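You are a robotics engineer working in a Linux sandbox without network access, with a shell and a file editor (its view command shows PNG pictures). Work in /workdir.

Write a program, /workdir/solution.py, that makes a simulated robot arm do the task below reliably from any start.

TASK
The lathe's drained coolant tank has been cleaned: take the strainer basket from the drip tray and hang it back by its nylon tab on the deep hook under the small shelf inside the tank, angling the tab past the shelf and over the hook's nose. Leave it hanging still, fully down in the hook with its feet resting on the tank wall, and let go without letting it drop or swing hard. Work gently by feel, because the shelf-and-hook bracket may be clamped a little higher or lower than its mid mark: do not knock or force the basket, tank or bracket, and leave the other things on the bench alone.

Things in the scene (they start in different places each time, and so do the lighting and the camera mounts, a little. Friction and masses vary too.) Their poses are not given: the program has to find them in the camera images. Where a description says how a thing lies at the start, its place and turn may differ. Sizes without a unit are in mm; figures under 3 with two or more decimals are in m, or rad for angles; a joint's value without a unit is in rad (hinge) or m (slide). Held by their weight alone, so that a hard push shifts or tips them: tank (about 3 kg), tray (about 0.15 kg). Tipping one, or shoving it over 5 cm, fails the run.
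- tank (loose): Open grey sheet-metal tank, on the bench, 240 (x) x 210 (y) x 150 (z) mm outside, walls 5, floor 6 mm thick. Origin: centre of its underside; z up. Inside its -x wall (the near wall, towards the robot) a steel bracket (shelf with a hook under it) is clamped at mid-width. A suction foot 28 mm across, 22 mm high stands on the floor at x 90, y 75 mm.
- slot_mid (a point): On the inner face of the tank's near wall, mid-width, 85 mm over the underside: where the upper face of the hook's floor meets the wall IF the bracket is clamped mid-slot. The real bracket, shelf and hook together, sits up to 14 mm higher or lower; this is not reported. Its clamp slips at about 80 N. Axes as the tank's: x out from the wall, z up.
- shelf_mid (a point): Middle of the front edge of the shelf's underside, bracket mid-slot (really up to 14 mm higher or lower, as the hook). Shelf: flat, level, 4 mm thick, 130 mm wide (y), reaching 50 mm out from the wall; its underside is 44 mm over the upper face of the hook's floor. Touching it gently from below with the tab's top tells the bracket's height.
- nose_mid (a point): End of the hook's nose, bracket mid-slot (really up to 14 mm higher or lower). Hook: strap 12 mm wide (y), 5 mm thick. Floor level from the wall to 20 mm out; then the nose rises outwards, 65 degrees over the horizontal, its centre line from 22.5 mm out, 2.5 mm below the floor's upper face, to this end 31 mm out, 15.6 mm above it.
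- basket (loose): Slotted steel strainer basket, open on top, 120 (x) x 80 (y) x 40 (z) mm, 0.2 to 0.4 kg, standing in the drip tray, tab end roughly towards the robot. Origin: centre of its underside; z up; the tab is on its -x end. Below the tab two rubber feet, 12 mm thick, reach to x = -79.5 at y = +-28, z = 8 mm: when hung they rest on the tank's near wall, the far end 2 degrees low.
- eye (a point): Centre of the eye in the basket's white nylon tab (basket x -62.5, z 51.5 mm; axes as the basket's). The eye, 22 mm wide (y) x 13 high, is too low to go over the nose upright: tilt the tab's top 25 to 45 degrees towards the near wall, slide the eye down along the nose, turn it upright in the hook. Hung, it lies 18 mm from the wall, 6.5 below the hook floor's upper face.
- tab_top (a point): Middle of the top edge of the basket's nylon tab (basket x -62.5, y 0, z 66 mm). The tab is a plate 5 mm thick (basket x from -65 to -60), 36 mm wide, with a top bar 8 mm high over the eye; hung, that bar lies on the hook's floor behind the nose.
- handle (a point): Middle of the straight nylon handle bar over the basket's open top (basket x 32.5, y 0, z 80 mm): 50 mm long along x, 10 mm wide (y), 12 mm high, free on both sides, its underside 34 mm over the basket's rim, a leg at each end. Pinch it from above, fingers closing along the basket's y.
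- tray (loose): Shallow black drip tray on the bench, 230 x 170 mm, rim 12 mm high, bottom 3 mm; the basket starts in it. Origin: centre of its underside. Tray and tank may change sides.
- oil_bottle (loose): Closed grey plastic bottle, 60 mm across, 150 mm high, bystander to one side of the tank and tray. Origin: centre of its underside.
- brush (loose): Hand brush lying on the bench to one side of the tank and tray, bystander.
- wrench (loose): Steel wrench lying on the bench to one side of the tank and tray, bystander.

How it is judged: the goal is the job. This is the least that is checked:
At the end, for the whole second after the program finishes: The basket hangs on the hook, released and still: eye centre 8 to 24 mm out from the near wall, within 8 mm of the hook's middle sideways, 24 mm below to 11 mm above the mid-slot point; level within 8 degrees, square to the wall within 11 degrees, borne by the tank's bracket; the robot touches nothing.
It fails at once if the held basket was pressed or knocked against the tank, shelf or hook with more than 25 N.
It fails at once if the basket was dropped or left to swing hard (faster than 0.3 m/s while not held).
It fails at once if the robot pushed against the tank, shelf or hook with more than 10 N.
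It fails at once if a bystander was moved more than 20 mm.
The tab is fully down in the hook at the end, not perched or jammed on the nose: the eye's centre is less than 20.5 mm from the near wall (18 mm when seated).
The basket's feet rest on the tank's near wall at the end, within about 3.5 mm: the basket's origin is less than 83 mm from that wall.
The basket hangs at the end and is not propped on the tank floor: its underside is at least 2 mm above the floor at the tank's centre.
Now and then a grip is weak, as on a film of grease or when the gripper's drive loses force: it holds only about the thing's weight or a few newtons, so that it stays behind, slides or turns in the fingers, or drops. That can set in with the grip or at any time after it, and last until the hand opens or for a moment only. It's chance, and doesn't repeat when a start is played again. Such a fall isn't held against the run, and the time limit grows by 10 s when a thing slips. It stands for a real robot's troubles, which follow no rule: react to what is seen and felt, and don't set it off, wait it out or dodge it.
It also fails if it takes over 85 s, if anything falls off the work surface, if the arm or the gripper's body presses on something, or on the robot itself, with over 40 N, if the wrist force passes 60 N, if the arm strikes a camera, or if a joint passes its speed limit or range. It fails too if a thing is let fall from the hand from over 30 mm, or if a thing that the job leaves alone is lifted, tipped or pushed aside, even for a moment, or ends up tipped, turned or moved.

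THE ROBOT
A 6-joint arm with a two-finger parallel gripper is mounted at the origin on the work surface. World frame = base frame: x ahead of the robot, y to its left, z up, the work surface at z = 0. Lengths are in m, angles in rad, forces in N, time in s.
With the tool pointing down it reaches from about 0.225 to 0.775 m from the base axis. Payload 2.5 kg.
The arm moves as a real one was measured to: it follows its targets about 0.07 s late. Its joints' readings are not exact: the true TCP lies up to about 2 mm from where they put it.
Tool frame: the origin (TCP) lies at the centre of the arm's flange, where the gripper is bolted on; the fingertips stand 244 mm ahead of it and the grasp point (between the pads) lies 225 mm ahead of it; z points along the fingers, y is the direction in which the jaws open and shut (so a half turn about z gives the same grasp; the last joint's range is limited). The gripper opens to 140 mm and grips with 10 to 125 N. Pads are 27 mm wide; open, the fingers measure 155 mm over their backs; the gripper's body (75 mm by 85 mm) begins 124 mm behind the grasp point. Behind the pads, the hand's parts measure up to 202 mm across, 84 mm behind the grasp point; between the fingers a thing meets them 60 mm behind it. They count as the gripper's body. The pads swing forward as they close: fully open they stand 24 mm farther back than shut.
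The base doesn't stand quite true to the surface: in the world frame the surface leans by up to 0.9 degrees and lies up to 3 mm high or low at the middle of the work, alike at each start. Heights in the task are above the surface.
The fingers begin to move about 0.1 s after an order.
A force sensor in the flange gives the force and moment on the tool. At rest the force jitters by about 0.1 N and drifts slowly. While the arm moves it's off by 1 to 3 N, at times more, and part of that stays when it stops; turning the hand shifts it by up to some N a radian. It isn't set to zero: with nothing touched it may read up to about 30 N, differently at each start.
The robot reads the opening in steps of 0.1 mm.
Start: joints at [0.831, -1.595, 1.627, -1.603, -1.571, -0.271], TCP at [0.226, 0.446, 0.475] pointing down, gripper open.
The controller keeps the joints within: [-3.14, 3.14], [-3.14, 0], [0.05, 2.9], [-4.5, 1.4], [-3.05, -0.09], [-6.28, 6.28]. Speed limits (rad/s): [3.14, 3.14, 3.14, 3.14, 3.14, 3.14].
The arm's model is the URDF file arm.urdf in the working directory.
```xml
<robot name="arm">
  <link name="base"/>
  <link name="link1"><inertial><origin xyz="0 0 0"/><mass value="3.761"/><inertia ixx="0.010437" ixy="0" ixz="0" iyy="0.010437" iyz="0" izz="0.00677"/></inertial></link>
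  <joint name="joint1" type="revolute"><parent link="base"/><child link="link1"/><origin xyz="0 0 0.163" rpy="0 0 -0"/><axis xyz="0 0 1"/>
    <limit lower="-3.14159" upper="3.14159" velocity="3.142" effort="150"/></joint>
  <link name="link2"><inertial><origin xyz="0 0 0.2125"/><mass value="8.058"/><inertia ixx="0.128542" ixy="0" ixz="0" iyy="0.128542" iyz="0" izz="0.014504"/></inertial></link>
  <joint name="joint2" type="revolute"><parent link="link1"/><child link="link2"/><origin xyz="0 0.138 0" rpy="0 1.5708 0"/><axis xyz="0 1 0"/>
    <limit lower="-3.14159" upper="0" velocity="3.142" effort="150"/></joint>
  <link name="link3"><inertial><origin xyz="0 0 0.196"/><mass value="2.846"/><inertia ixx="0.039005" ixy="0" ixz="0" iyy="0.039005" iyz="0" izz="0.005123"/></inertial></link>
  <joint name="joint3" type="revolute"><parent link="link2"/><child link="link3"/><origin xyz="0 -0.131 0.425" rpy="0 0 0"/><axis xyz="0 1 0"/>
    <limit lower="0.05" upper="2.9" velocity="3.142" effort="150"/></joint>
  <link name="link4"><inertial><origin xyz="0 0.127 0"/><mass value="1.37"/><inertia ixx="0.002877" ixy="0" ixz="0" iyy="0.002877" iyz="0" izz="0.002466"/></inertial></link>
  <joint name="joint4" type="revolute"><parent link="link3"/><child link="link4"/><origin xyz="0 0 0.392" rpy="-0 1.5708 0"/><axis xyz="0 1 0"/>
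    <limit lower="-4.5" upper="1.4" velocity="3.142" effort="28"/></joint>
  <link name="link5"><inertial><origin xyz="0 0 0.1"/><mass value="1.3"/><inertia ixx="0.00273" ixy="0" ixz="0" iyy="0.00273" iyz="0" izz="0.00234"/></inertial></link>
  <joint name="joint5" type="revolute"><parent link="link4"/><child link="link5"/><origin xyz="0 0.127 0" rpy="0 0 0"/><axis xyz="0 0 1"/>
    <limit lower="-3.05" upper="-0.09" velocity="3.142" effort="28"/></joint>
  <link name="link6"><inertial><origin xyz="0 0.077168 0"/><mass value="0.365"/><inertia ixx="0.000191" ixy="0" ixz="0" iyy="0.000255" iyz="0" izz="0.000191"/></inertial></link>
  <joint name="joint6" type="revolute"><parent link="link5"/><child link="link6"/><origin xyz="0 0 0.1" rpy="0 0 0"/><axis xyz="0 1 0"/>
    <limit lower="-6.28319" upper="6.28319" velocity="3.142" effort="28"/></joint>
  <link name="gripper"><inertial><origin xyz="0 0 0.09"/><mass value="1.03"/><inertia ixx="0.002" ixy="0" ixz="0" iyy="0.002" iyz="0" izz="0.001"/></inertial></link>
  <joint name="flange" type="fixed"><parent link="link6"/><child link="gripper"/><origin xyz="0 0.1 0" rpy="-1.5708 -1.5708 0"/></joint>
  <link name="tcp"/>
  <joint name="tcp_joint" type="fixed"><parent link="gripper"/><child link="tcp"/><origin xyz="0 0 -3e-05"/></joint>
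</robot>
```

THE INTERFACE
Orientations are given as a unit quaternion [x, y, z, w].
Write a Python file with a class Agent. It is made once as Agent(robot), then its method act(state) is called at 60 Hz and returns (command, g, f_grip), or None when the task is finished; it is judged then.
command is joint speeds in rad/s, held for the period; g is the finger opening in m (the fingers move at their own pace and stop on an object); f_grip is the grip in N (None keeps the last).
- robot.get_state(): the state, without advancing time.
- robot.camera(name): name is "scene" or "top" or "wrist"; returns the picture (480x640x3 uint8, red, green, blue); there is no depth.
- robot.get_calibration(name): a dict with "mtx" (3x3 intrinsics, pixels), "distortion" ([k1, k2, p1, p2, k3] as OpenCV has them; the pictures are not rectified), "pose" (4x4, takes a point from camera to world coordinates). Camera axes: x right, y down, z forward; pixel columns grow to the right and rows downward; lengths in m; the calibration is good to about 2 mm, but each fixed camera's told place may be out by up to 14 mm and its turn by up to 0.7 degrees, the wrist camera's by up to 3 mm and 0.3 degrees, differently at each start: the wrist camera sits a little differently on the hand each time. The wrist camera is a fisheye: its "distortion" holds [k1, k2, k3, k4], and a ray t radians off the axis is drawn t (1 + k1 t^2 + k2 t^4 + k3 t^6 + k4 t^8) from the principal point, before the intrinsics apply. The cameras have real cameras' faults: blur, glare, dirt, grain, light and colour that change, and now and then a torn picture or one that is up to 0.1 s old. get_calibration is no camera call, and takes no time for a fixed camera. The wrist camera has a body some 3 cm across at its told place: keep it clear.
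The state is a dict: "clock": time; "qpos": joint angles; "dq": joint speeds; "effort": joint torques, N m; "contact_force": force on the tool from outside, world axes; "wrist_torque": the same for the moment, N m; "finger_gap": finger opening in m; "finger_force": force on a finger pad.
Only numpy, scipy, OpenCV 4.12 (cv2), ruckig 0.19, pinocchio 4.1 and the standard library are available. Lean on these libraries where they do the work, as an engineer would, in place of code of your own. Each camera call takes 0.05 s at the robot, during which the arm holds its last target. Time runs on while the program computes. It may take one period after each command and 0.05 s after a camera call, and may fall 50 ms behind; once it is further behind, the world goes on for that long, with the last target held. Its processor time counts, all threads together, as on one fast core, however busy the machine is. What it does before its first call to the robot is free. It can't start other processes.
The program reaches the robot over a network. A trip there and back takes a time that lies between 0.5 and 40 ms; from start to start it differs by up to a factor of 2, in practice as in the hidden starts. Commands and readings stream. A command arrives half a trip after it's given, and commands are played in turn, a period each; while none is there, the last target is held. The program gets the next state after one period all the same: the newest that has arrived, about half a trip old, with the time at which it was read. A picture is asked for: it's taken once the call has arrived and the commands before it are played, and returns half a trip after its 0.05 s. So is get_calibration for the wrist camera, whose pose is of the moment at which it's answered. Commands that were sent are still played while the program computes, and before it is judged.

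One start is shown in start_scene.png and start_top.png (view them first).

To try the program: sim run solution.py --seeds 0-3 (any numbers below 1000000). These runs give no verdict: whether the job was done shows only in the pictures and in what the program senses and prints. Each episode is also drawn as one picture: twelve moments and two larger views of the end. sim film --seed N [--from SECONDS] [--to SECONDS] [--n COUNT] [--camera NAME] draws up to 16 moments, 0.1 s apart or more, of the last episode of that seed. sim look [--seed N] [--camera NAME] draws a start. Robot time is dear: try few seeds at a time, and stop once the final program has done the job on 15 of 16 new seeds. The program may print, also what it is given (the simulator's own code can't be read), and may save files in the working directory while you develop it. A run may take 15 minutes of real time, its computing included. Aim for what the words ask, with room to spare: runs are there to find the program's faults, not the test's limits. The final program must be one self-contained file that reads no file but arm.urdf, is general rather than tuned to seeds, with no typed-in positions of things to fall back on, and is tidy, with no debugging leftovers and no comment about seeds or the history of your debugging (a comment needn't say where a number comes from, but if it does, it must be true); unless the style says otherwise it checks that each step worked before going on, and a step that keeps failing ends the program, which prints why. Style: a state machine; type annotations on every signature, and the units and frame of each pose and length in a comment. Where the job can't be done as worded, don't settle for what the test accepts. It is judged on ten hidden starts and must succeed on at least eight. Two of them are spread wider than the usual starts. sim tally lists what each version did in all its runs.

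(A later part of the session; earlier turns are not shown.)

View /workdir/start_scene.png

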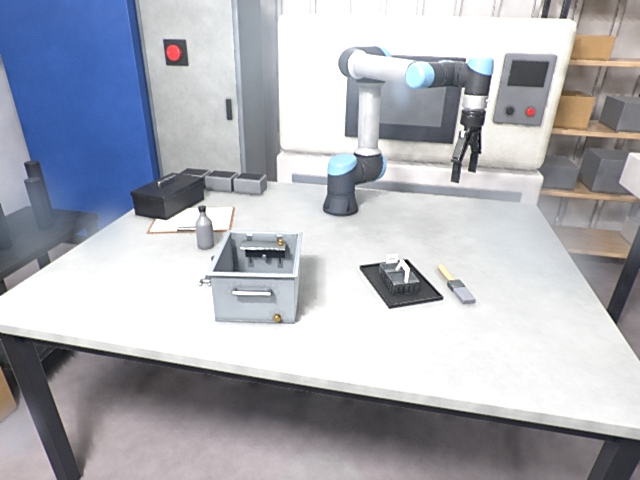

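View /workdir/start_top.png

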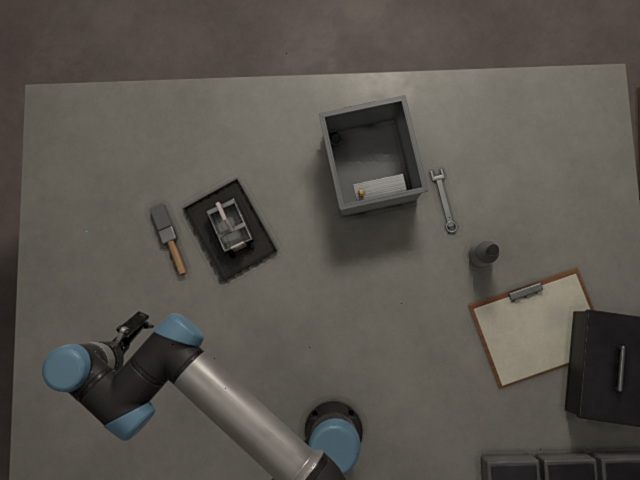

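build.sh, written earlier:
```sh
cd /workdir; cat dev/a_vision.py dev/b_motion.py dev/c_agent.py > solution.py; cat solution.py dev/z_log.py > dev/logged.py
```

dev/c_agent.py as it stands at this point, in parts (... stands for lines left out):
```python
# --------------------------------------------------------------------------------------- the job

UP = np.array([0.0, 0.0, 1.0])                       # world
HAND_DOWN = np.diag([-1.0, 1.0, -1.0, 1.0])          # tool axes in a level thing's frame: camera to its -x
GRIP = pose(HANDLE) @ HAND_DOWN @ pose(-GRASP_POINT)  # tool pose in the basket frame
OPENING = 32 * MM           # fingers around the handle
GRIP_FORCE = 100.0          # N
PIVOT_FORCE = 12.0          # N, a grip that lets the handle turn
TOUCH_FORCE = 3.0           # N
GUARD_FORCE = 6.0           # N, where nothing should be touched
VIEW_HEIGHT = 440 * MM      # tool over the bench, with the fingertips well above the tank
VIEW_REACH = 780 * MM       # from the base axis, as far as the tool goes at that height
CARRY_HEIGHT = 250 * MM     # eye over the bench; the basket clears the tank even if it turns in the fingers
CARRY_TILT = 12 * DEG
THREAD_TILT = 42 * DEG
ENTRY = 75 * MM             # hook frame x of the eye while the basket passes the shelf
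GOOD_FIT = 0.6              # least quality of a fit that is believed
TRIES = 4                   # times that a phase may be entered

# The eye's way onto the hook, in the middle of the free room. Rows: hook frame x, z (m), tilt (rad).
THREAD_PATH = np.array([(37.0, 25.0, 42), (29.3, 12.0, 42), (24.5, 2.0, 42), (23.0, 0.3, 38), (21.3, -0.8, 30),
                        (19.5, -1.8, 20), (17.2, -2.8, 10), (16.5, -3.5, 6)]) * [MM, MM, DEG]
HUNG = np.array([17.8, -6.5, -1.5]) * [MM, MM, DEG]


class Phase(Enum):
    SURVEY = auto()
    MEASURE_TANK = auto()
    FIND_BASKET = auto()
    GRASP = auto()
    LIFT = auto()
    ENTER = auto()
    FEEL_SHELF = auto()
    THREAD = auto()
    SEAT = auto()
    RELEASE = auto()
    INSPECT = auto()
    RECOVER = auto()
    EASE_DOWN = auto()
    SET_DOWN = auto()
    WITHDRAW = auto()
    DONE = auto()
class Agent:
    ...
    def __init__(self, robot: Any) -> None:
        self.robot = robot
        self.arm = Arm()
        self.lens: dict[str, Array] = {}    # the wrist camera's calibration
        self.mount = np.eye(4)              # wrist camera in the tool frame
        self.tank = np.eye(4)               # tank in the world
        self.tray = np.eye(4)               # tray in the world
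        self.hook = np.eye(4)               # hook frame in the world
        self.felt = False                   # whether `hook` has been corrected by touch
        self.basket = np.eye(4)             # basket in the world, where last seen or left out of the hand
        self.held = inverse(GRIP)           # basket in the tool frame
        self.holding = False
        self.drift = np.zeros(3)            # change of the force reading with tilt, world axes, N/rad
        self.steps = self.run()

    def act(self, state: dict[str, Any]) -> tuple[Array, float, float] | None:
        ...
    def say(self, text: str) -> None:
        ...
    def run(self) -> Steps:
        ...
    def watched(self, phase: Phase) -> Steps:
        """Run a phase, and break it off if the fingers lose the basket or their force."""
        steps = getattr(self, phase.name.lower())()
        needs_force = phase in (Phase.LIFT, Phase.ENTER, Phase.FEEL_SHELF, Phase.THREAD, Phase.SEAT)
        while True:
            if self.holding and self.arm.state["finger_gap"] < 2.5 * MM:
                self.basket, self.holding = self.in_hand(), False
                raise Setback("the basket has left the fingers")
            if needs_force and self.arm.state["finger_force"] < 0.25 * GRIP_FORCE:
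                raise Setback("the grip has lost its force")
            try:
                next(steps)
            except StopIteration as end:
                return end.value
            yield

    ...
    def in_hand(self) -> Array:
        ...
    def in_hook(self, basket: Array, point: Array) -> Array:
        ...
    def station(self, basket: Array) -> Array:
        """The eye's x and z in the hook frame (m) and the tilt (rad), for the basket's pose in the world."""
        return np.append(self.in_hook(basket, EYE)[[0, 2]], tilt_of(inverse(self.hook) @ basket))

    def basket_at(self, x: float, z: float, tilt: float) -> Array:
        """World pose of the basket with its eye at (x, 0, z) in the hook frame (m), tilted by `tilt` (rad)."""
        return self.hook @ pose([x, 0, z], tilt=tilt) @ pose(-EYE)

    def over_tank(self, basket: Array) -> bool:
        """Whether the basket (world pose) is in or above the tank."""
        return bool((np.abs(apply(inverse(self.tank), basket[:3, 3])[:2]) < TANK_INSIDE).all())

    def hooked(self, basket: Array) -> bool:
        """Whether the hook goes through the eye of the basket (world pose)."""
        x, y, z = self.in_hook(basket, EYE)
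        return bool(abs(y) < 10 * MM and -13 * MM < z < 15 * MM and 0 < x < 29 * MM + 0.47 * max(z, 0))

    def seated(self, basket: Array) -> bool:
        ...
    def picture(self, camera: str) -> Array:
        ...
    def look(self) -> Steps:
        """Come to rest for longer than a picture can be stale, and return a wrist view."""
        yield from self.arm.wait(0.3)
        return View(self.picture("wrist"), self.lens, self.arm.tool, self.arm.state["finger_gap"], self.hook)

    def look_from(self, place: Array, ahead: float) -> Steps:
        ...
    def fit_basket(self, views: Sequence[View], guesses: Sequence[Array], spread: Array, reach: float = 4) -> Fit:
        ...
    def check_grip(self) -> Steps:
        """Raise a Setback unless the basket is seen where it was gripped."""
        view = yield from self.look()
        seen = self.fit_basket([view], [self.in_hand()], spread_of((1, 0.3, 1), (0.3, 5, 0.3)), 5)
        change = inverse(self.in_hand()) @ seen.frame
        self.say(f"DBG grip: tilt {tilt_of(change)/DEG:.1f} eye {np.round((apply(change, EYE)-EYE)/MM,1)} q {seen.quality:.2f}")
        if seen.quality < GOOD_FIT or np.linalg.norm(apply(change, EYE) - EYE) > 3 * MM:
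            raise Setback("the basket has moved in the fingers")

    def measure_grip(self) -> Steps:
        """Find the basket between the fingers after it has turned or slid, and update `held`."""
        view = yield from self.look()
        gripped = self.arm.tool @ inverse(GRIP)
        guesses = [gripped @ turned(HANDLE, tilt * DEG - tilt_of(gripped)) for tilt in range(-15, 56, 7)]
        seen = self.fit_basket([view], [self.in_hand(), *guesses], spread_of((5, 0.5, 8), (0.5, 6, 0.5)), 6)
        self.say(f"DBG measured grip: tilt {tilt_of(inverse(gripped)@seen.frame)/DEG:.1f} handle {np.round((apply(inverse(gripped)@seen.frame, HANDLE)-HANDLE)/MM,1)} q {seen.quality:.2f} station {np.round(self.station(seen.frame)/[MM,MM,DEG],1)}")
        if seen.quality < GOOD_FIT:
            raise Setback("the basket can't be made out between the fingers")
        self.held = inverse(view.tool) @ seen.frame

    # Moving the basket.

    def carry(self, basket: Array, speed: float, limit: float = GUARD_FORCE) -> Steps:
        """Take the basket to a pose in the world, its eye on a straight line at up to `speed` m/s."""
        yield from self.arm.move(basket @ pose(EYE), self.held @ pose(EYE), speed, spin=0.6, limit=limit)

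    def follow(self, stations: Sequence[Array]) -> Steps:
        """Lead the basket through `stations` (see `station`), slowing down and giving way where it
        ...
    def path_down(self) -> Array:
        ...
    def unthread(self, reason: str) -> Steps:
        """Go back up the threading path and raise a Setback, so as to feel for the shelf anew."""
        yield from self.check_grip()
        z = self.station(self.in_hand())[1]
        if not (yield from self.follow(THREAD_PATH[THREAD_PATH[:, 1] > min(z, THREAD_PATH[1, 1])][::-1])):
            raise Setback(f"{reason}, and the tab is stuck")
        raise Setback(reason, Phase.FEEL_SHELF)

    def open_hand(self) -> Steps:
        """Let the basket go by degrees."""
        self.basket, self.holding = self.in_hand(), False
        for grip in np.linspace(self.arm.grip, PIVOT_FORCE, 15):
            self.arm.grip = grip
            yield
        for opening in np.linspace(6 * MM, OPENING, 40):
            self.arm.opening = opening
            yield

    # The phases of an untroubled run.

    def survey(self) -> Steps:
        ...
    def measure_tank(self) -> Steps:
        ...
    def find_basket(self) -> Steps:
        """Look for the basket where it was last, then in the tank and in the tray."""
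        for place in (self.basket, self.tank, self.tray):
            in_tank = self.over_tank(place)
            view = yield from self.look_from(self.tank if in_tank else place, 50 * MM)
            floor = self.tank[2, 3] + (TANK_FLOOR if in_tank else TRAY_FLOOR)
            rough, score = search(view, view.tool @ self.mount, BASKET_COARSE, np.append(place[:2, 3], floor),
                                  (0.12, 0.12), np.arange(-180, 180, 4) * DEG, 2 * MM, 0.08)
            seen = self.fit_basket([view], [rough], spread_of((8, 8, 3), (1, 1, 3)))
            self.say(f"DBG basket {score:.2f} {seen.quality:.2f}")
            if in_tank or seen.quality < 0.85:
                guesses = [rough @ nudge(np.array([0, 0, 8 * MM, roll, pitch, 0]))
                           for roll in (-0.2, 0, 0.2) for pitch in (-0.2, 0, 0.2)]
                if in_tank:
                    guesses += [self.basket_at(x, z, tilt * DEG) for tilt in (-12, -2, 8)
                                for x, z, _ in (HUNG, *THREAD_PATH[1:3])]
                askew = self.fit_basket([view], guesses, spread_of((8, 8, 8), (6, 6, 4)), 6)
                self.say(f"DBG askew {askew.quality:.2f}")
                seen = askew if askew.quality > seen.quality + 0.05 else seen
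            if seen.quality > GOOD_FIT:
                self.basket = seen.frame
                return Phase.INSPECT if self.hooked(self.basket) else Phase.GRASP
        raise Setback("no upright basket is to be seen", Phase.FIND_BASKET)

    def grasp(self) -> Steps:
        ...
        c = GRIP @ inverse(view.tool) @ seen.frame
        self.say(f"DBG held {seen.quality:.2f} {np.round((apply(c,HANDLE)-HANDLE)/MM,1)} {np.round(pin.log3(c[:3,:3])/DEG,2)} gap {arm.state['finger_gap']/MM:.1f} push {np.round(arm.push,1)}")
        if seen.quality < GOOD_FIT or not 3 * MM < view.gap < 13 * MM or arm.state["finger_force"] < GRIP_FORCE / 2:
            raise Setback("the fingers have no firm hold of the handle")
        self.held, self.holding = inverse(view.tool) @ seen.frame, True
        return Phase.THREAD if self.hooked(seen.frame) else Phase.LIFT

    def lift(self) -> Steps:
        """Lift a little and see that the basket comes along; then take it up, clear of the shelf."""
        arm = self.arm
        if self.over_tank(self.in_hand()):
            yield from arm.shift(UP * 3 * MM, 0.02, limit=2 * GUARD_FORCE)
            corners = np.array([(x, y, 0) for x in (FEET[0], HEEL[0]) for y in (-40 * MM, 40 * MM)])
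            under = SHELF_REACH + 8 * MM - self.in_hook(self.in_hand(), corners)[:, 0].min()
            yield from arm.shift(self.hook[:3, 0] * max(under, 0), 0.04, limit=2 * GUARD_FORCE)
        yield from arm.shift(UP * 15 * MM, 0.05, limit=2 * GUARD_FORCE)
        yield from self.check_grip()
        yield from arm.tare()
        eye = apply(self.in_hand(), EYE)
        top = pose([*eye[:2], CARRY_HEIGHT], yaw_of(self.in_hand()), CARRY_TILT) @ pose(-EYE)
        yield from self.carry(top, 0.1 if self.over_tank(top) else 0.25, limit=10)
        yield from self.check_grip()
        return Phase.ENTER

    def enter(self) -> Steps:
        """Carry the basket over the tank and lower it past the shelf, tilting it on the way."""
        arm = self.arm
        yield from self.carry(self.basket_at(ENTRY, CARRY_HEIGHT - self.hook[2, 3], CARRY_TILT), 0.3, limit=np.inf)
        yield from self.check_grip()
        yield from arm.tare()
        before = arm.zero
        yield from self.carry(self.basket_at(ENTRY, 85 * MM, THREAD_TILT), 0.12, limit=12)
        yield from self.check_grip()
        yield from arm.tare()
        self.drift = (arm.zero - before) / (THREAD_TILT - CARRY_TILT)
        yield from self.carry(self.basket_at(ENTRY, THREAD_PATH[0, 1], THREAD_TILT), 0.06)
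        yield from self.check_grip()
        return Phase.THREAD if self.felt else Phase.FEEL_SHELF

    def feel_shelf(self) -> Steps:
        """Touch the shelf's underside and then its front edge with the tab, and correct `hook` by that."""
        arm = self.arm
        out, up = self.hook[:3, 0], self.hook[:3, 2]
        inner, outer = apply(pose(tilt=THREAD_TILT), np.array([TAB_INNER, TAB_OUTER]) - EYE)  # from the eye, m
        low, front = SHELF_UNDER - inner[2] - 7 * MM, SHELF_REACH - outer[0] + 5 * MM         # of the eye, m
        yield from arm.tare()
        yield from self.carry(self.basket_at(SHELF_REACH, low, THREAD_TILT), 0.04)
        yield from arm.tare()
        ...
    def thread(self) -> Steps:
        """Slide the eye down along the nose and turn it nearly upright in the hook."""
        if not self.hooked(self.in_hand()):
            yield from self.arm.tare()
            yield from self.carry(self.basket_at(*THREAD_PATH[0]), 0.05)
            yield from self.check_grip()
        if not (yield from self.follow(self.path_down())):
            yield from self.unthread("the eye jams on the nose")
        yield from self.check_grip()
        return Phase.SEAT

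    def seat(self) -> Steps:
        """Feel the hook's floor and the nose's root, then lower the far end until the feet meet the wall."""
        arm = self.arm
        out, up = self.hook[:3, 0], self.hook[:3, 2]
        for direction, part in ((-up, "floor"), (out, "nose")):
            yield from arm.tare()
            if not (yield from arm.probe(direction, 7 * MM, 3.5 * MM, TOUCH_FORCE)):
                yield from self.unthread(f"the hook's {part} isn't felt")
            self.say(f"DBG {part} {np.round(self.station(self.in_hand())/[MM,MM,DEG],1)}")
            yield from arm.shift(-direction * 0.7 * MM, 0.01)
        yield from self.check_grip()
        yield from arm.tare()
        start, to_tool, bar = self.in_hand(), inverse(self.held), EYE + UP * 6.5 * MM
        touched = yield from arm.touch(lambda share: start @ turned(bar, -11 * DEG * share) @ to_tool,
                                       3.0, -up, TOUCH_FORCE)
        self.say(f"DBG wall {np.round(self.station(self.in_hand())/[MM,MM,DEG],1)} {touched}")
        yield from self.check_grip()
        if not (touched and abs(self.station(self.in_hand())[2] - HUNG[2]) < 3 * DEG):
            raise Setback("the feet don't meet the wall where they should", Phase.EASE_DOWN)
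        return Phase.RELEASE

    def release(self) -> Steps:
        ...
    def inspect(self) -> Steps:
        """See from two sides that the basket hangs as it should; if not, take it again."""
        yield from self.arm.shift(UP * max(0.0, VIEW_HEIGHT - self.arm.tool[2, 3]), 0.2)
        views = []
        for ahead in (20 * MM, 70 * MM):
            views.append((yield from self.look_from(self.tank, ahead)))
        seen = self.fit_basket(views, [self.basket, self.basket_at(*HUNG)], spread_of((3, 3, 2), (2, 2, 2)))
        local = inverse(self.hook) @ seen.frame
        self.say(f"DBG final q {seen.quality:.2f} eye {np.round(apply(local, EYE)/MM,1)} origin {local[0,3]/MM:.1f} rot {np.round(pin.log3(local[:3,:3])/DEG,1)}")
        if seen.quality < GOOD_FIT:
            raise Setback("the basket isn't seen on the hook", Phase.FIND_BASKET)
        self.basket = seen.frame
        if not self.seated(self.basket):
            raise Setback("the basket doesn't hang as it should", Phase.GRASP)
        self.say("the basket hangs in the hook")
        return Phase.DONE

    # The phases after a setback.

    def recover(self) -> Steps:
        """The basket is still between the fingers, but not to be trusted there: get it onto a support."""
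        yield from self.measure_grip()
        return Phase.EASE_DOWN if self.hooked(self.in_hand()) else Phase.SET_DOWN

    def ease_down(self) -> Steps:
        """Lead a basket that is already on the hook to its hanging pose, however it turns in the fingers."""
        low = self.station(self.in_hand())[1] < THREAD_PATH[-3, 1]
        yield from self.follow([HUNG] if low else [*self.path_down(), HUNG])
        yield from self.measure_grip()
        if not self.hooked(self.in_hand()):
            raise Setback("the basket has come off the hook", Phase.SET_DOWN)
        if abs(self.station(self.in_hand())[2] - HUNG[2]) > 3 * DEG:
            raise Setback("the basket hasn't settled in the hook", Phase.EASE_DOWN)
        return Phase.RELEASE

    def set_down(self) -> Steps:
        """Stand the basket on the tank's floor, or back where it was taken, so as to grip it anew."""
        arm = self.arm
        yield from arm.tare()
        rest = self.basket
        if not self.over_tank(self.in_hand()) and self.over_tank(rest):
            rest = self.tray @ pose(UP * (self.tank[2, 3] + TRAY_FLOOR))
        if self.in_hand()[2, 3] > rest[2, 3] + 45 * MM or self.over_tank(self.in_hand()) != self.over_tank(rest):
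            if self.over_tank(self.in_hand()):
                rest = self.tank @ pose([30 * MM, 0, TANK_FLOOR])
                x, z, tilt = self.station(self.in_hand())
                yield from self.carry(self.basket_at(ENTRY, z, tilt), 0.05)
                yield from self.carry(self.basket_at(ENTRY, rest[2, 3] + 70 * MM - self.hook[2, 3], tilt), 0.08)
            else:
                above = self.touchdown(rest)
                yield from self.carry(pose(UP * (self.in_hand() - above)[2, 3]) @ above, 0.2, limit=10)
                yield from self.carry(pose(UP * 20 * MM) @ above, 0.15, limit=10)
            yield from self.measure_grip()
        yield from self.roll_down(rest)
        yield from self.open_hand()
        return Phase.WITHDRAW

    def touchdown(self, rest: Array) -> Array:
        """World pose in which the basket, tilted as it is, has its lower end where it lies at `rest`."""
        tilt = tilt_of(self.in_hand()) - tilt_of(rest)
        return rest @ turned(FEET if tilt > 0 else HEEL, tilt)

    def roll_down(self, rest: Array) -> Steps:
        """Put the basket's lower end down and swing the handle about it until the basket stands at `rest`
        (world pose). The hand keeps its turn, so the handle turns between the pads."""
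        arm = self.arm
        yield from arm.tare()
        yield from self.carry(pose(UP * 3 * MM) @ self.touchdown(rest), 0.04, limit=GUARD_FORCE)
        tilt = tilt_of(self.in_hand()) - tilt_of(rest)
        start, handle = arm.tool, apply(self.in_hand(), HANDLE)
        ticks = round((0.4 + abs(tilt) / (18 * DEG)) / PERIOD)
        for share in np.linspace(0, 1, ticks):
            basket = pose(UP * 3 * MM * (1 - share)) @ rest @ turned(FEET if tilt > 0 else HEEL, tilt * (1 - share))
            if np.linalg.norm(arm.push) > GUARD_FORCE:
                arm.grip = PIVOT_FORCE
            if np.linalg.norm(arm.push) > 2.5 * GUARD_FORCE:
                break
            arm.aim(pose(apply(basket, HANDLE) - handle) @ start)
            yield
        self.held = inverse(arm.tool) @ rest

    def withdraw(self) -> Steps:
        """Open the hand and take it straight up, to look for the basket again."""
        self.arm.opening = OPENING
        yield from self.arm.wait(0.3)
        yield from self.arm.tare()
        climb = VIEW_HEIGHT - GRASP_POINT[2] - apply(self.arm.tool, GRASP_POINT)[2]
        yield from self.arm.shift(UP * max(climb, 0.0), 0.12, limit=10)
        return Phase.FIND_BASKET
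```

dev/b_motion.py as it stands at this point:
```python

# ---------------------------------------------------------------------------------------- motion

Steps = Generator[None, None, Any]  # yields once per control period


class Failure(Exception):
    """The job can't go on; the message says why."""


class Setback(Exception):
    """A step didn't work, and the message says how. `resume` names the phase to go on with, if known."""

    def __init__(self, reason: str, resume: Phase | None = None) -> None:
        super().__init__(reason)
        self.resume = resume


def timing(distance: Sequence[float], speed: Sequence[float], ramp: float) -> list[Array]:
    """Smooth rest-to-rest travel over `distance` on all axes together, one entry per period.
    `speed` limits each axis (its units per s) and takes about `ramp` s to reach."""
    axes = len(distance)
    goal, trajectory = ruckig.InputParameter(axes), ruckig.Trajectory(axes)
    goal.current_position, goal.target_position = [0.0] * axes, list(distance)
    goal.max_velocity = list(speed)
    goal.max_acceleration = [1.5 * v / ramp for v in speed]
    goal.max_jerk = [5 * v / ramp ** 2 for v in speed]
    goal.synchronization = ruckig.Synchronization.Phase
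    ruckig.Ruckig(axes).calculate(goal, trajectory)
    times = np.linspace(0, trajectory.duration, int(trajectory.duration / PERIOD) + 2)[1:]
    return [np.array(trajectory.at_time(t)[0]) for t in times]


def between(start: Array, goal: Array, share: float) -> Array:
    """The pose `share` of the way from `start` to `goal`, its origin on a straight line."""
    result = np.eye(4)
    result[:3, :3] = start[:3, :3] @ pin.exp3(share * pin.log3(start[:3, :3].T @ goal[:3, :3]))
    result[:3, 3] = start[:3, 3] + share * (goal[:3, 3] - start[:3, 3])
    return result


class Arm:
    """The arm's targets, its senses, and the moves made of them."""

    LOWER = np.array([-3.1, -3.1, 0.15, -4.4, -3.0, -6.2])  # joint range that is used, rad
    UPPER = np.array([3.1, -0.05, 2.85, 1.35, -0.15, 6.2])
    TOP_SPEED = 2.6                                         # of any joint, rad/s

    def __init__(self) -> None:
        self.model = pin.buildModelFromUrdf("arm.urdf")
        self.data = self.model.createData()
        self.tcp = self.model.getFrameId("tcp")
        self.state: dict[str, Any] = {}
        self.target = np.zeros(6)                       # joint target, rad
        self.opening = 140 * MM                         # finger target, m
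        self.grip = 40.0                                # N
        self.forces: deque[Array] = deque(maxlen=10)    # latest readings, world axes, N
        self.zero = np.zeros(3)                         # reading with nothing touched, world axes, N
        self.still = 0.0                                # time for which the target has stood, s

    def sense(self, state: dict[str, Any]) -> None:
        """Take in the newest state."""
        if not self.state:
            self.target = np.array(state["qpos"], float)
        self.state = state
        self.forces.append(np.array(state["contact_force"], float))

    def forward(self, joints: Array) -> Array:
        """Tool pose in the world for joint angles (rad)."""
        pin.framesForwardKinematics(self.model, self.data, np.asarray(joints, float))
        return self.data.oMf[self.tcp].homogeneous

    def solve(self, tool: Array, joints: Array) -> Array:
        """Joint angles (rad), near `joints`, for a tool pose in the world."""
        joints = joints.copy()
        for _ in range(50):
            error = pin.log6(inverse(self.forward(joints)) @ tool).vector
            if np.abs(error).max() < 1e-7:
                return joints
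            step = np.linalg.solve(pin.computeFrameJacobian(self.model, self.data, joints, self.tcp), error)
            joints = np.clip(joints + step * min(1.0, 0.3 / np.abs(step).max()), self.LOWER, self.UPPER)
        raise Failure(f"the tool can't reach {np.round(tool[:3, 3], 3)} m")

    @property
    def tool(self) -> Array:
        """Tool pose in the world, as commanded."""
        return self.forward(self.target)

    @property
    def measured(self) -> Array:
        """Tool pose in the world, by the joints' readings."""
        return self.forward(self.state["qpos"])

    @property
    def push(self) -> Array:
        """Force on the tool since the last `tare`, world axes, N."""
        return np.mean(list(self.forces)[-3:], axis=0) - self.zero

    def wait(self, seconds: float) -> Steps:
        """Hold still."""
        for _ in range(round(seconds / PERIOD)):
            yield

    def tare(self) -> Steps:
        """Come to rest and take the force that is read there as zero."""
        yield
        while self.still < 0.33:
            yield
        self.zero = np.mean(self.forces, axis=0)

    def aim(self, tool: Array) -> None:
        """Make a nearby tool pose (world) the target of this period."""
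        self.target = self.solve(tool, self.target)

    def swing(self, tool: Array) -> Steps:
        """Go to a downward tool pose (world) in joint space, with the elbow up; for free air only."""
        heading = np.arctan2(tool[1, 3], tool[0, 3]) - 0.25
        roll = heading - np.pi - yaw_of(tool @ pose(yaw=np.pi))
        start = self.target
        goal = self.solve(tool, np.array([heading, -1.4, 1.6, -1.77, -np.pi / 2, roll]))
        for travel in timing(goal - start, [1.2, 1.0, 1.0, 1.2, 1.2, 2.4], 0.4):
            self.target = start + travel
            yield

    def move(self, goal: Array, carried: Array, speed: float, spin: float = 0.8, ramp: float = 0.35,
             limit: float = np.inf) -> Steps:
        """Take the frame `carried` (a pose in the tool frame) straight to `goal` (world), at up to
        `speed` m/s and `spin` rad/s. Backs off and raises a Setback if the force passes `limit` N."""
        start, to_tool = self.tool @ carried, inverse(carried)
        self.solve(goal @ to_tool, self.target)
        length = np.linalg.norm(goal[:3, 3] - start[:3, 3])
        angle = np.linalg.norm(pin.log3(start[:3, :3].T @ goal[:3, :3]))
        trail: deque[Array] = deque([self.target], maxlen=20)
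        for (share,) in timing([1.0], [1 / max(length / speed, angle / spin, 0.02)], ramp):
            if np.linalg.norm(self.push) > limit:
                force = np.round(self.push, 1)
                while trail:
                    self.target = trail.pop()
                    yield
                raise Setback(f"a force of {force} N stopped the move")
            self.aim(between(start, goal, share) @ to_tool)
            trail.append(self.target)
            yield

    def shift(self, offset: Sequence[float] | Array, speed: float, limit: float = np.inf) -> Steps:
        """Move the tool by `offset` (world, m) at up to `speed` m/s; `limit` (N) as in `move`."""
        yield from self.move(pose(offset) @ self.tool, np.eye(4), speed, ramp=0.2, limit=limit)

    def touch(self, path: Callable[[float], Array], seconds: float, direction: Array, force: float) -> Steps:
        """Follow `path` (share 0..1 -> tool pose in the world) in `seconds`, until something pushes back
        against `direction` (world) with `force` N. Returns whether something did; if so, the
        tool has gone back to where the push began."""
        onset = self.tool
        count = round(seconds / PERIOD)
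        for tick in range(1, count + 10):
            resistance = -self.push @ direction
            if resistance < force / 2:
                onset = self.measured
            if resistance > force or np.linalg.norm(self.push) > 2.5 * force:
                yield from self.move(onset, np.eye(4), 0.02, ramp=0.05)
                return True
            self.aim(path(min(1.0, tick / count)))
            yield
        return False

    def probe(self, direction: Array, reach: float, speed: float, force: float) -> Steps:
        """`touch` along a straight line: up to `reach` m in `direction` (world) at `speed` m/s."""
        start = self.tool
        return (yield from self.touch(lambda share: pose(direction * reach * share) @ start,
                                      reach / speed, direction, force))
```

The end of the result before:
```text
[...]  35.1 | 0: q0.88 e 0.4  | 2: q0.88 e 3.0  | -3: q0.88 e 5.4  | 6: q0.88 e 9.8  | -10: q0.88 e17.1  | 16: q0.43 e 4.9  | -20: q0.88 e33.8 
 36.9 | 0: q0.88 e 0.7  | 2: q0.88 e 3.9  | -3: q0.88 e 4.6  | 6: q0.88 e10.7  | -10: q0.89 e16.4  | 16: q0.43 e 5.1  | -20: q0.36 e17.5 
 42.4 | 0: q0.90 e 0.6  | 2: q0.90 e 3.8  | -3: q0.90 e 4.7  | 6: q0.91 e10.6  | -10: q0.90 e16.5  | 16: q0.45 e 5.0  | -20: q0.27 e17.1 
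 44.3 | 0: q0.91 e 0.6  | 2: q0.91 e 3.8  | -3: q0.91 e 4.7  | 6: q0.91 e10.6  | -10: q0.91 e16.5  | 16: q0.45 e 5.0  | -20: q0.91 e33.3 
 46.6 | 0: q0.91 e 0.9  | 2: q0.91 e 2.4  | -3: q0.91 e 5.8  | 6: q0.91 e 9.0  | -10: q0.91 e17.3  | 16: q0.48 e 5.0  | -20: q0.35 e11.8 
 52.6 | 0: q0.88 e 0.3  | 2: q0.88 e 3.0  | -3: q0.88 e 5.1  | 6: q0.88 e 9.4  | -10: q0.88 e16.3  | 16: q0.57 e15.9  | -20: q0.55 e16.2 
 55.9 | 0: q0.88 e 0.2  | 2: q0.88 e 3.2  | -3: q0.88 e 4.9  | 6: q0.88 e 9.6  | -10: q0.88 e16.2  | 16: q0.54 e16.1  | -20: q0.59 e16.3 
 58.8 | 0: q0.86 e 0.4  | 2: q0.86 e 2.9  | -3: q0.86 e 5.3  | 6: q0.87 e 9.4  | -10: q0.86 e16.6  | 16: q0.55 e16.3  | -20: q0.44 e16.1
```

```bash
cd /workdir; python - <<'E'
s=open('dev/c_agent.py').read()
def rep(a,b):
    global s
    assert s.count(a)==1,(a,s.count(a));s=s.replace(a,b)
def fn(name,new):
    global s
    a=s.index(f'    def {name}(');import re
    m=re.search(r'\n    (def |# )',s[a+5:]);b=a+5+m.start()+1 if m else len(s)
    s=s[:a]+new.lstrip('\n')+('\n' if m and new else '')+s[b:]
rep('GOOD_FIT = 0.6 ','GOOD_FIT = 0.52')
rep('TRIES = 4 ','TRIES = 6 ')
rep('HUNG = np.array([17.8, -6.5, -1.5])','HUNG = np.array([17.6, -6.4, -1.6])')
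rep('''    GRASP = auto()
    LIFT = auto()
''','''    APPROACH = auto()
    PINCH = auto()
    LIFT = auto()
    CARRY = auto()
''')
rep('''        self.holding = False
''','''        self.holding = False
        self.pad_force = 0.0                # on a finger pad when `held` was measured, N
        self.mended = False                 # whether this grip has been carried on with after a slip
''')
rep('''the fingers lose the basket or their force."""''','''the basket drops, or slides, which changes the pads' force."""''')
rep('needs_force = phase','needs_firm = phase')
rep('''            if needs_force and self.arm.state["finger_force"] < 0.25 * GRIP_FORCE:
                raise Setback("the grip has lost its force")''','''            if needs_firm and self.arm.state["finger_force"] < 0.965 * self.pad_force:
                raise Setback(f"the force on the pads has fallen to {self.arm.state['finger_force']:.0f} N")''')
rep('yield from self.arm.wait(0.3)\n        return View','yield from self.arm.settle()\n        return View')
rep('''    def over_tank(''','''    def on_bench(self, place: Array, height: float) -> Array:
        """World pose `height` m over the bench and parallel to it, placed and headed as `place` (world)."""
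        local = inverse(self.tank) @ place
        return self.tank @ pose([*local[:2, 3], height], yaw_of(local))

    def over_tank(''')
rep('> 3 * MM:\n            raise Setback("the basket has moved','> 4 * MM:\n            raise Setback("the basket has moved')
fn('measure_grip','''
    def measure_grip(self) -> Steps:
        """Find the basket between the fingers after it has turned or slid, and update `held`.
        Returns whether it could be made out."""
        view = yield from self.look()
        gripped = self.arm.tool @ inverse(GRIP)
        guesses = [gripped @ turned(HANDLE, tilt * DEG - tilt_of(gripped)) for tilt in range(-15, 56, 10)]
        seen = self.fit_basket([view], [self.in_hand(), *guesses], spread_of((2, 0.5, 8), (0.5, 6, 0.5)), 6)
        self.say(f"DBG measured grip: tilt {tilt_of(inverse(gripped)@seen.frame)/DEG:.1f} handle {np.round((apply(inverse(gripped)@seen.frame, HANDLE)-HANDLE)/MM,1)} q {seen.quality:.2f} station {np.round(self.station(seen.frame)/[MM,MM,DEG],1)} F {self.arm.state['finger_force']:.1f}")
        if seen.quality > GOOD_FIT:
            self.held = inverse(view.tool) @ seen.frame
        return seen.quality > GOOD_FIT
''')
s=s.replace('def carry(self, basket','def bring(self, basket').replace('self.carry(','self.bring(')
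rep('''            floor = self.tank[2, 3] + (TANK_FLOOR if in_tank else TRAY_FLOOR)
            rough, score = search(view, view.tool @ self.mount, BASKET_COARSE, np.append(place[:2, 3], floor),
                                  (0.12, 0.12), np.arange(-180, 180, 4) * DEG, 2 * MM, 0.08)
''','''            floor = TANK_FLOOR if in_tank else TRAY_FLOOR
            rough, score = search(view, view.tool @ self.mount, BASKET_COARSE, self.on_bench(place, floor)[:3, 3],
                                  (0.12, 0.12), np.arange(-180, 180, 4) * DEG, 2 * MM, 0.08)
            rough = self.on_bench(rough, floor)
''')
rep('''            if seen.quality > GOOD_FIT:
                self.basket = seen.frame
                return Phase.INSPECT if self.hooked(self.basket) else Phase.GRASP''','''            if seen.quality > GOOD_FIT + 0.1:
                self.basket = seen.frame
                return Phase.INSPECT if self.hooked(self.basket) else Phase.APPROACH''')
rep('hang as it should", Phase.GRASP)','hang as it should", Phase.APPROACH)')
fn('grasp','''
    def approach(self) -> Steps:
        """Bring the open fingers around the handle, measuring the basket on the way."""
        arm, tip = self.arm, pose(GRASP_POINT)
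        lean = 1 if self.basket[2, 2] > np.cos(3 * DEG) else 4  # degrees by which the guess may be out
        above = self.basket @ pose(UP * 35 * MM) @ GRIP @ tip
        views = []
        if apply(arm.tool, GRASP_POINT)[2] > above[2, 3] + 30 * MM:
            high = pose(UP * (VIEW_HEIGHT - GRASP_POINT[2] - above[2, 3])) @ above
            yield from arm.move(high, tip, 0.25, spin=1.6)
            views.append((yield from self.look()))
        yield from arm.tare()
        yield from arm.move(above, tip, 0.07 if self.over_tank(self.basket) else 0.12, limit=GUARD_FORCE)
        views.append((yield from self.look()))
        seen = self.fit_basket(views, [self.basket], spread_of((4, 4, 3), (lean, lean, 2)), 7)
        self.say(f"DBG basket {seen.quality:.2f} moved {np.round((seen.frame-self.basket)[:3,3]/MM,1)} z {seen.frame[2,3]/MM:.1f} normal {np.round(seen.frame[:2,2]/DEG,2)}")
        if seen.quality < GOOD_FIT:
            raise Setback("the basket isn't where it seemed to be")
        self.basket = seen.frame
        yield from arm.tare()
        yield from arm.move(self.basket @ GRIP, np.eye(4), 0.06, ramp=0.25, limit=GUARD_FORCE)
        return Phase.PINCH

    def pinch(self) -> Steps:
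        """Close on the handle, and see how the basket lies in the hand."""
        arm = self.arm
        arm.grip = GRIP_FORCE
        yield from arm.fingers(OPENING, 0.0, 0.55)
        yield from arm.wait(0.35)
        view = yield from self.look()
        seen = self.fit_basket([view], [self.basket], spread_of((2, 2, 0.7), (0.4, 0.3, 1.5)))
        c = GRIP @ inverse(view.tool) @ seen.frame
        self.say(f"DBG held {seen.quality:.2f} {np.round((apply(c,HANDLE)-HANDLE)/MM,1)} {np.round(pin.log3(c[:3,:3])/DEG,2)} gap {arm.state['finger_gap']/MM:.1f} push {np.round(arm.push,1)}")
        if seen.quality < GOOD_FIT or not 3 * MM < view.gap < 13 * MM:
            raise Setback("the handle isn't between the pads")
        self.basket, self.pad_force = seen.frame, arm.state["finger_force"]
        if self.pad_force < 0.8 * GRIP_FORCE:
            arm.opening = OPENING
            yield from arm.wait(0.4)
            raise Setback(f"the grip is weak: {self.pad_force:.0f} N", Phase.PINCH)
        self.held, self.holding, self.mended = inverse(view.tool) @ seen.frame, True, False
        return Phase.THREAD if self.hooked(seen.frame) else Phase.LIFT
''')
fn('lift','''
    def lift(self) -> Steps:
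        """Lift a little, clear of shelf and hook if in the tank, and see that the basket comes along."""
        arm = self.arm
        in_tank = self.over_tank(self.in_hand())
        corners = np.array([(x, y, 0) for x in (FEET[0], HEEL[0]) for y in (-40 * MM, 40 * MM)])  # basket frame
        under_shelf = SHELF_REACH + 8 * MM - self.in_hook(self.in_hand(), corners)[:, 0].min()
        if in_tank and under_shelf > 0:
            yield from arm.shift(UP * 2 * MM, 0.02, limit=2 * GUARD_FORCE)
            yield from arm.shift(self.hook[:3, 0] * under_shelf, 0.04, limit=2 * GUARD_FORCE)
        yield from arm.shift(UP * 15 * MM, 0.05, limit=2 * GUARD_FORCE)
        yield from self.check_grip()
        return Phase.ENTER if self.lined_up() else Phase.CARRY

    def carry(self) -> Steps:
        """Take the basket up and over the tank. A slip doesn't stop it over the wall."""
        eye = apply(self.in_hand(), EYE)
        top = pose([*eye[:2], CARRY_HEIGHT], yaw_of(self.in_hand()), CARRY_TILT) @ pose(-EYE)
        yield from self.arm.tare()
        yield from self.bring(top, 0.1 if self.over_tank(top) else 0.25, limit=10)
        yield from self.check_grip()
        if self.arm.state["finger_force"] < 0.965 * self.pad_force:
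            raise Setback("the force on the pads has fallen")
        yield from self.bring(self.basket_at(ENTRY, CARRY_HEIGHT - self.hook[2, 3], CARRY_TILT), 0.3, limit=np.inf)
        yield from self.check_grip()
        return Phase.ENTER
''')
fn('enter','''
    def enter(self) -> Steps:
        """Tilt the basket and bring its tab in front of the shelf and below it."""
        arm = self.arm
        yield from arm.tare()
        x, z, tilt = self.station(self.in_hand())
        if x < ENTRY - 5 * MM:
            yield from self.bring(self.basket_at(ENTRY, z, tilt), 0.05)
        before, low = arm.zero, THREAD_PATH[0, 1]
        yield from self.bring(self.basket_at(ENTRY, np.clip(z, low, 85 * MM), THREAD_TILT), 0.12, limit=10)
        yield from self.check_grip()
        yield from arm.tare()
        if THREAD_TILT - tilt > 20 * DEG:
            self.drift = (arm.zero - before) / (THREAD_TILT - tilt)
        if z > low:
            yield from self.bring(self.basket_at(ENTRY, low, THREAD_TILT), 0.07)
            yield from self.check_grip()
        return Phase.THREAD if self.felt else Phase.FEEL_SHELF
''')
rep('''    def hooked(''','''    def lined_up(self) -> bool:
        """Whether the held basket is in or above the tank, near its middle and headed for the hook."""
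        local = inverse(self.hook) @ self.in_hand()
        return self.over_tank(self.in_hand()) and abs(local[1, 3]) < 20 * MM and abs(yaw_of(local)) < 10 * DEG

    def hooked(''')
rep('''            yield from self.unthread("the eye jams on the nose")
        yield from self.check_grip()
''','''            yield from self.unthread("the eye jams on the nose")
''')
rep('''0.01)
        yield from self.check_grip()
''','''0.01)
''')
rep('''        if not (touched and abs(self.station(self.in_hand())[2] - HUNG[2]) < 3 * DEG):
            raise Setback("the feet don't meet the wall where they should", Phase.EASE_DOWN)
''','''        dx, dz, tilt = self.station(self.in_hand()) - HUNG
        if not touched or abs(tilt) > 2.5 * DEG or max(abs(dx), abs(dz)) > 4 * MM:
            raise Setback("the feet don't meet the wall where they should", Phase.EASE_DOWN)
        self.hook = self.hook @ pose([dx, 0, dz])
''')
fn('open_hand','''
    def open_hand(self) -> Steps:
        """Let the basket go by degrees."""
        self.basket, self.holding = self.in_hand(), False
        yield from self.arm.fingers(self.arm.state["finger_gap"], 11 * MM, 0.4)
        yield from self.arm.fingers(11 * MM, OPENING, 0.35)
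''')
fn('recover','''
    def recover(self) -> Steps:
        """The basket is still between the fingers, but may have moved. Go on, once in a grip, if the grip
        is firm again and the basket well in it; otherwise get the basket onto a support."""
        seen = yield from self.measure_grip()
        slip = GRIP @ self.held
        self.pad_force = self.arm.state["finger_force"]
        go_on = (seen and not self.mended and self.pad_force > 0.8 * GRIP_FORCE and abs(tilt_of(slip)) < 12 * DEG
                 and np.linalg.norm(apply(slip, HANDLE) - HANDLE) < 11 * MM)
        self.mended = True
        if self.hooked(self.in_hand()):
            return Phase.THREAD if go_on else Phase.EASE_DOWN
        if not go_on or self.just_lifted():
            return Phase.SET_DOWN
        self.felt = False
        return Phase.ENTER if self.lined_up() else Phase.CARRY
''')
rep('''    def hooked(''','''    def just_lifted(self) -> bool:
        """Whether the held basket is still close to where it was taken."""
        return bool(np.linalg.norm(apply(self.in_hand(), HANDLE) - apply(self.basket, HANDLE)) < 22 * MM)

    def hooked(''')
rep('''        yield from self.follow([HUNG] if low else [*self.path_down(), HUNG])''','''        hung = HUNG - [0.8 * MM, 0, 0]  # a little short of the nose, whose slope would hold the tab up
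        yield from self.follow([hung] if low else [*self.path_down(), hung])''')
fn('set_down','''
    def set_down(self) -> Steps:
        """Stand the basket on the tank's floor, or back where it was taken, so as to grip it anew."""
        yield from self.arm.tare()
        rest = self.basket
        if not self.just_lifted() or self.hooked(rest):
            if self.over_tank(self.in_hand()):
                rest = self.tank @ pose([42 * MM, 0, TANK_FLOOR])
                _, z, tilt = self.station(self.in_hand())
                low = self.station(self.touchdown(rest))[1] + 15 * MM
                yield from self.bring(self.basket_at(ENTRY, z, tilt), 0.05)
                yield from self.bring(self.basket_at(ENTRY, min(z, low), tilt), 0.1)
            else:
                rest = self.on_bench(self.tray, TRAY_FLOOR) if self.over_tank(rest) else rest
                low = pose(UP * 15 * MM) @ self.touchdown(rest)
                yield from self.bring(pose(UP * max(0.0, (self.in_hand() - low)[2, 3])) @ low, 0.2, limit=10)
                yield from self.bring(low, 0.15, limit=10)
            yield from self.measure_grip()
        yield from self.roll_down(rest)
        yield from self.open_hand()
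        return Phase.APPROACH
''')
fn('roll_down','''
    def roll_down(self, rest: Array) -> Steps:
        """Put the basket's lower end down and turn the basket about it until it stands at `rest` (world).
        The hand turns along as far as it has room; beyond that the handle turns between the pads."""
        arm = self.arm
        hover = pose(UP * 3 * MM) @ rest
        yield from arm.tare()
        yield from self.bring(self.touchdown(hover), 0.05, limit=10)
        tilt = tilt_of(self.in_hand()) - tilt_of(rest)
        start, handle = arm.tool, apply(self.in_hand(), HANDLE)
        lean = tilt_of(start @ inverse(GRIP))
        hand_turn = np.clip(lean - tilt, -12 * DEG, 25 * DEG) - lean
        if abs(hand_turn + tilt) > 3 * DEG:
            arm.grip = PIVOT_FORCE
        for (share,) in timing([1.0], [25 * DEG / max(abs(tilt), DEG)], 0.25):
            if np.linalg.norm(arm.push) > 2.5 * GUARD_FORCE:
                break
            basket = hover @ turned(FEET if tilt > 0 else HEEL, tilt * (1 - share))
            turn = nudge(np.append(apply(basket, HANDLE), -rest[:3, 1] * hand_turn * share))
            arm.aim(turn @ pose(-handle) @ start)
            yield
        yield from arm.tare()
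        yield from arm.probe(-UP, 8 * MM, 8 * MM, TOUCH_FORCE)
        self.held = inverse(arm.tool) @ rest
''')
rep("PIVOT_FORCE = 12.0","PIVOT_FORCE = 10.0")
open('dev/c_agent.py','w').write(s)
s=open('dev/b_motion.py').read()
rep('''    def tare(self) -> Steps:
        """Come to rest and take the force that is read there as zero."""
        yield
        while self.still < 0.33:
            yield
''','''    def fingers(self, start: float, goal: float, seconds: float) -> Steps:
        """Take the finger target from `start` to `goal` (m) in `seconds`."""
        for opening in np.linspace(start, goal, round(seconds / PERIOD)):
            self.opening = float(opening)
            yield

    def settle(self) -> Steps:
        """Hold still until the arm has come to rest."""
        yield
        while self.still < 0.31:
            yield

    def tare(self) -> Steps:
        """Come to rest and take the force that is read there as zero."""
        yield from self.settle()
''')
open('dev/b_motion.py','w').write(s)
E
sh dev/build.sh; sim run dev/logged.py --seeds 6-9 | grep -v "DBG grip"
```

```text
seed 6: ran (46.37 s, 0.34 s of it while the program computed)
  peaks (forces smoothed over 0.04 s; joint_speed as a share of its limit): {'wrist_N': 6.25, 'joint_speed': 0.76}
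  printed:
      0.0 s  SURVEY
      0.1 s  DBG scores 0.83 0.93
      0.1 s  MEASURE_TANK
      5.1 s  DBG tank 0.55 q [0.9, 0.9, 0.9] rise 5.9 mount [ 0.3 -0.8  0.6] z 1.9 normal [0.55 0.63]
      5.1 s  FIND_BASKET
      6.8 s  DBG basket 0.79 0.96
      6.8 s  APPROACH
      9.2 s  DBG basket 0.92 moved [ 0.2 -0.1 -1. ] z 8.4 normal [0.08 1.53]
     10.2 s  PINCH
     11.1 s  DBG held 0.97 [-0.1  0.6 -0.4] [ 0.06 -0.05  0.16] gap 5.5 push [-1.2  0.2  4.3]
     11.1 s  LIFT
     12.0 s  CARRY
     15.4 s  ENTER
     18.7 s  FEEL_SHELF
     27.1 s  DBG felt dx -1.1 dz -0.1
     27.1 s  THREAD
     34.4 s  DBG give [0. 0. 0.]
     34.4 s  SEAT
     35.7 s  DBG floor [16.4 -6.2  6. ]
     37.9 s  DBG nose [20.4 -5.8  5.9]
     40.8 s  DBG wall [18.9 -6.  -1. ] True
     41.1 s  RELEASE
     43.0 s  INSPECT
     45.0 s  DBG final q 0.97 eye [18.5 -0.9 -7.1] origin 80.7 rot [-0.7  0.4 -0. ]
     45.0 s  the basket hangs in the hook
    log data/run_1799218595721382190.pkl
seed 7: ran (46.63 s, 0.38 s of it while the program computed)
  peaks (forces smoothed over 0.04 s; joint_speed as a share of its limit): {'wrist_N': 6.2, 'joint_speed': 0.76}
  printed:
      0.0 s  SURVEY
      0.1 s  DBG scores 0.84 0.83
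      0.1 s  MEASURE_TANK
      5.4 s  DBG tank 0.50 q [0.75, 0.74, 0.75] rise -14.2 mount [0.3 0.2 1.4] z 4.9 normal [0.61 0.61]
      5.4 s  FIND_BASKET
      7.3 s  DBG basket 0.86 0.98
      7.3 s  APPROACH
      9.7 s  DBG basket 0.96 moved [ 0.3 -0.1 -0.7] z 2.9 normal [-0.37  0.91]
     10.7 s  PINCH
     11.6 s  DBG held 0.87 [-0.6 -0.1 -0.6] [-0.    0.    0.27] gap 5.6 push [-0.4 -0.8  3.1]
     11.6 s  LIFT
     12.6 s  CARRY
     16.2 s  ENTER
     19.4 s  FEEL_SHELF
     27.6 s  DBG felt dx 0.1 dz 0.2
     27.6 s  THREAD
     34.8 s  DBG give [0. 0. 0.]
     34.8 s  SEAT
     36.2 s  DBG floor [16.4 -6.2  6. ]
     38.1 s  DBG nose [19.6 -5.7  5.9]
     40.9 s  DBG wall [18.1 -5.9 -1. ] True
     41.3 s  RELEASE
     43.1 s  INSPECT
     45.2 s  DBG final q 0.94 eye [18.4 -0.1 -7.3] origin 80.2 rot [-0.1  0.9  0.1]
     45.2 s  the basket hangs in the hook
    log data/run_1799218595714582546.pkl
seed 8: ran (46.92 s, 0.35 s of it while the program computed)
  peaks (forces smoothed over 0.04 s; joint_speed as a share of its limit): {'wrist_N': 5.9, 'joint_speed': 0.76}
  printed:
      0.0 s  SURVEY
      0.1 s  DBG scores 0.76 0.90
      0.1 s  MEASURE_TANK
      5.2 s  DBG tank 0.65 q [0.96, 0.96, 0.96] rise -14.5 mount [0.7 0.4 0.5] z 1.3 normal [0.6  0.49]
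      5.2 s  FIND_BASKET
      7.1 s  DBG basket 0.79 0.94
      7.1 s  APPROACH
      9.5 s  DBG basket 0.91 moved [ 0.1 -0.2 -0.6] z 8.8 normal [0.13 0.91]
     10.5 s  PINCH
     11.4 s  DBG held 0.98 [-0.2 -0.4 -0.5] [ 0.01 -0.01 -0.1 ] gap 5.5 push [-0.2  0.8  3.7]
     11.4 s  LIFT
     12.3 s  CARRY
     15.8 s  ENTER
     19.2 s  FEEL_SHELF
     27.5 s  DBG felt dx -0.3 dz 0.4
     27.5 s  THREAD
     34.8 s  DBG give [0. 0. 0.]
     34.8 s  SEAT
     36.2 s  DBG floor [16.4 -6.4  6. ]
     38.2 s  DBG nose [20.  -5.8  5.9]
     41.2 s  DBG wall [18.6 -5.9 -1.7] True
     41.6 s  RELEASE
     43.4 s  INSPECT
     45.5 s  DBG final q 0.99 eye [18.2 -0.2 -7. ] origin 79.9 rot [0.5 0.9 0.1]
     45.5 s  the basket hangs in the hook
    log data/run_1799218595735237490.pkl
seed 9: ran (46.28 s, 0.42 s of it while the program computed)
  peaks (forces smoothed over 0.04 s; joint_speed as a share of its limit): {'wrist_N': 6.67, 'joint_speed': 0.76}
  printed:
      0.0 s  SURVEY
      0.1 s  DBG scores 0.80 0.89
      0.1 s  MEASURE_TANK
      5.5 s  DBG tank 0.50 q [0.92, 0.92, 0.92] rise 10.4 mount [-0.5 -1.3  1.4] z 5.2 normal [0.36 0.58]
      5.5 s  FIND_BASKET
      7.2 s  DBG basket 0.81 0.97
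      7.2 s  APPROACH
      9.7 s  DBG basket 0.92 moved [-0.  -0.  -0.9] z 4.4 normal [-0.01  1.14]
     10.7 s  PINCH
     11.6 s  DBG held 0.98 [ 0.1  0.4 -0.4] [-0.02  0.03  0.06] gap 5.6 push [-1.4  0.2  5.1]
     11.6 s  LIFT
     12.5 s  CARRY
     15.9 s  ENTER
     19.2 s  FEEL_SHELF
     27.3 s  DBG felt dx 0.2 dz -0.0
     27.3 s  THREAD
     34.5 s  DBG give [0. 0. 0.]
     34.5 s  SEAT
     35.7 s  DBG floor [16.4 -5.6  6. ]
     37.7 s  DBG nose [19.8 -5.2  5.9]
     40.7 s  DBG wall [18.2 -5.4 -1.5] True
     41.0 s  RELEASE
     42.8 s  INSPECT
     44.8 s  DBG final q 0.96 eye [17.9  0.4 -6.8] origin 79.1 rot [-0.4  1.3 -0.2]
     44.8 s  the basket hangs in the hook
    log data/run_1799218595713580805.pkl
seed 6 drawn, picture: /workdir/pics/film_13_6.png
seed 7 drawn, picture: /workdir/pics/film_13_7.png
seed 8 drawn, picture: /workdir/pics/film_13_8.png
seed 9 drawn, picture: /workdir/pics/film_13_9.png
4 run
```

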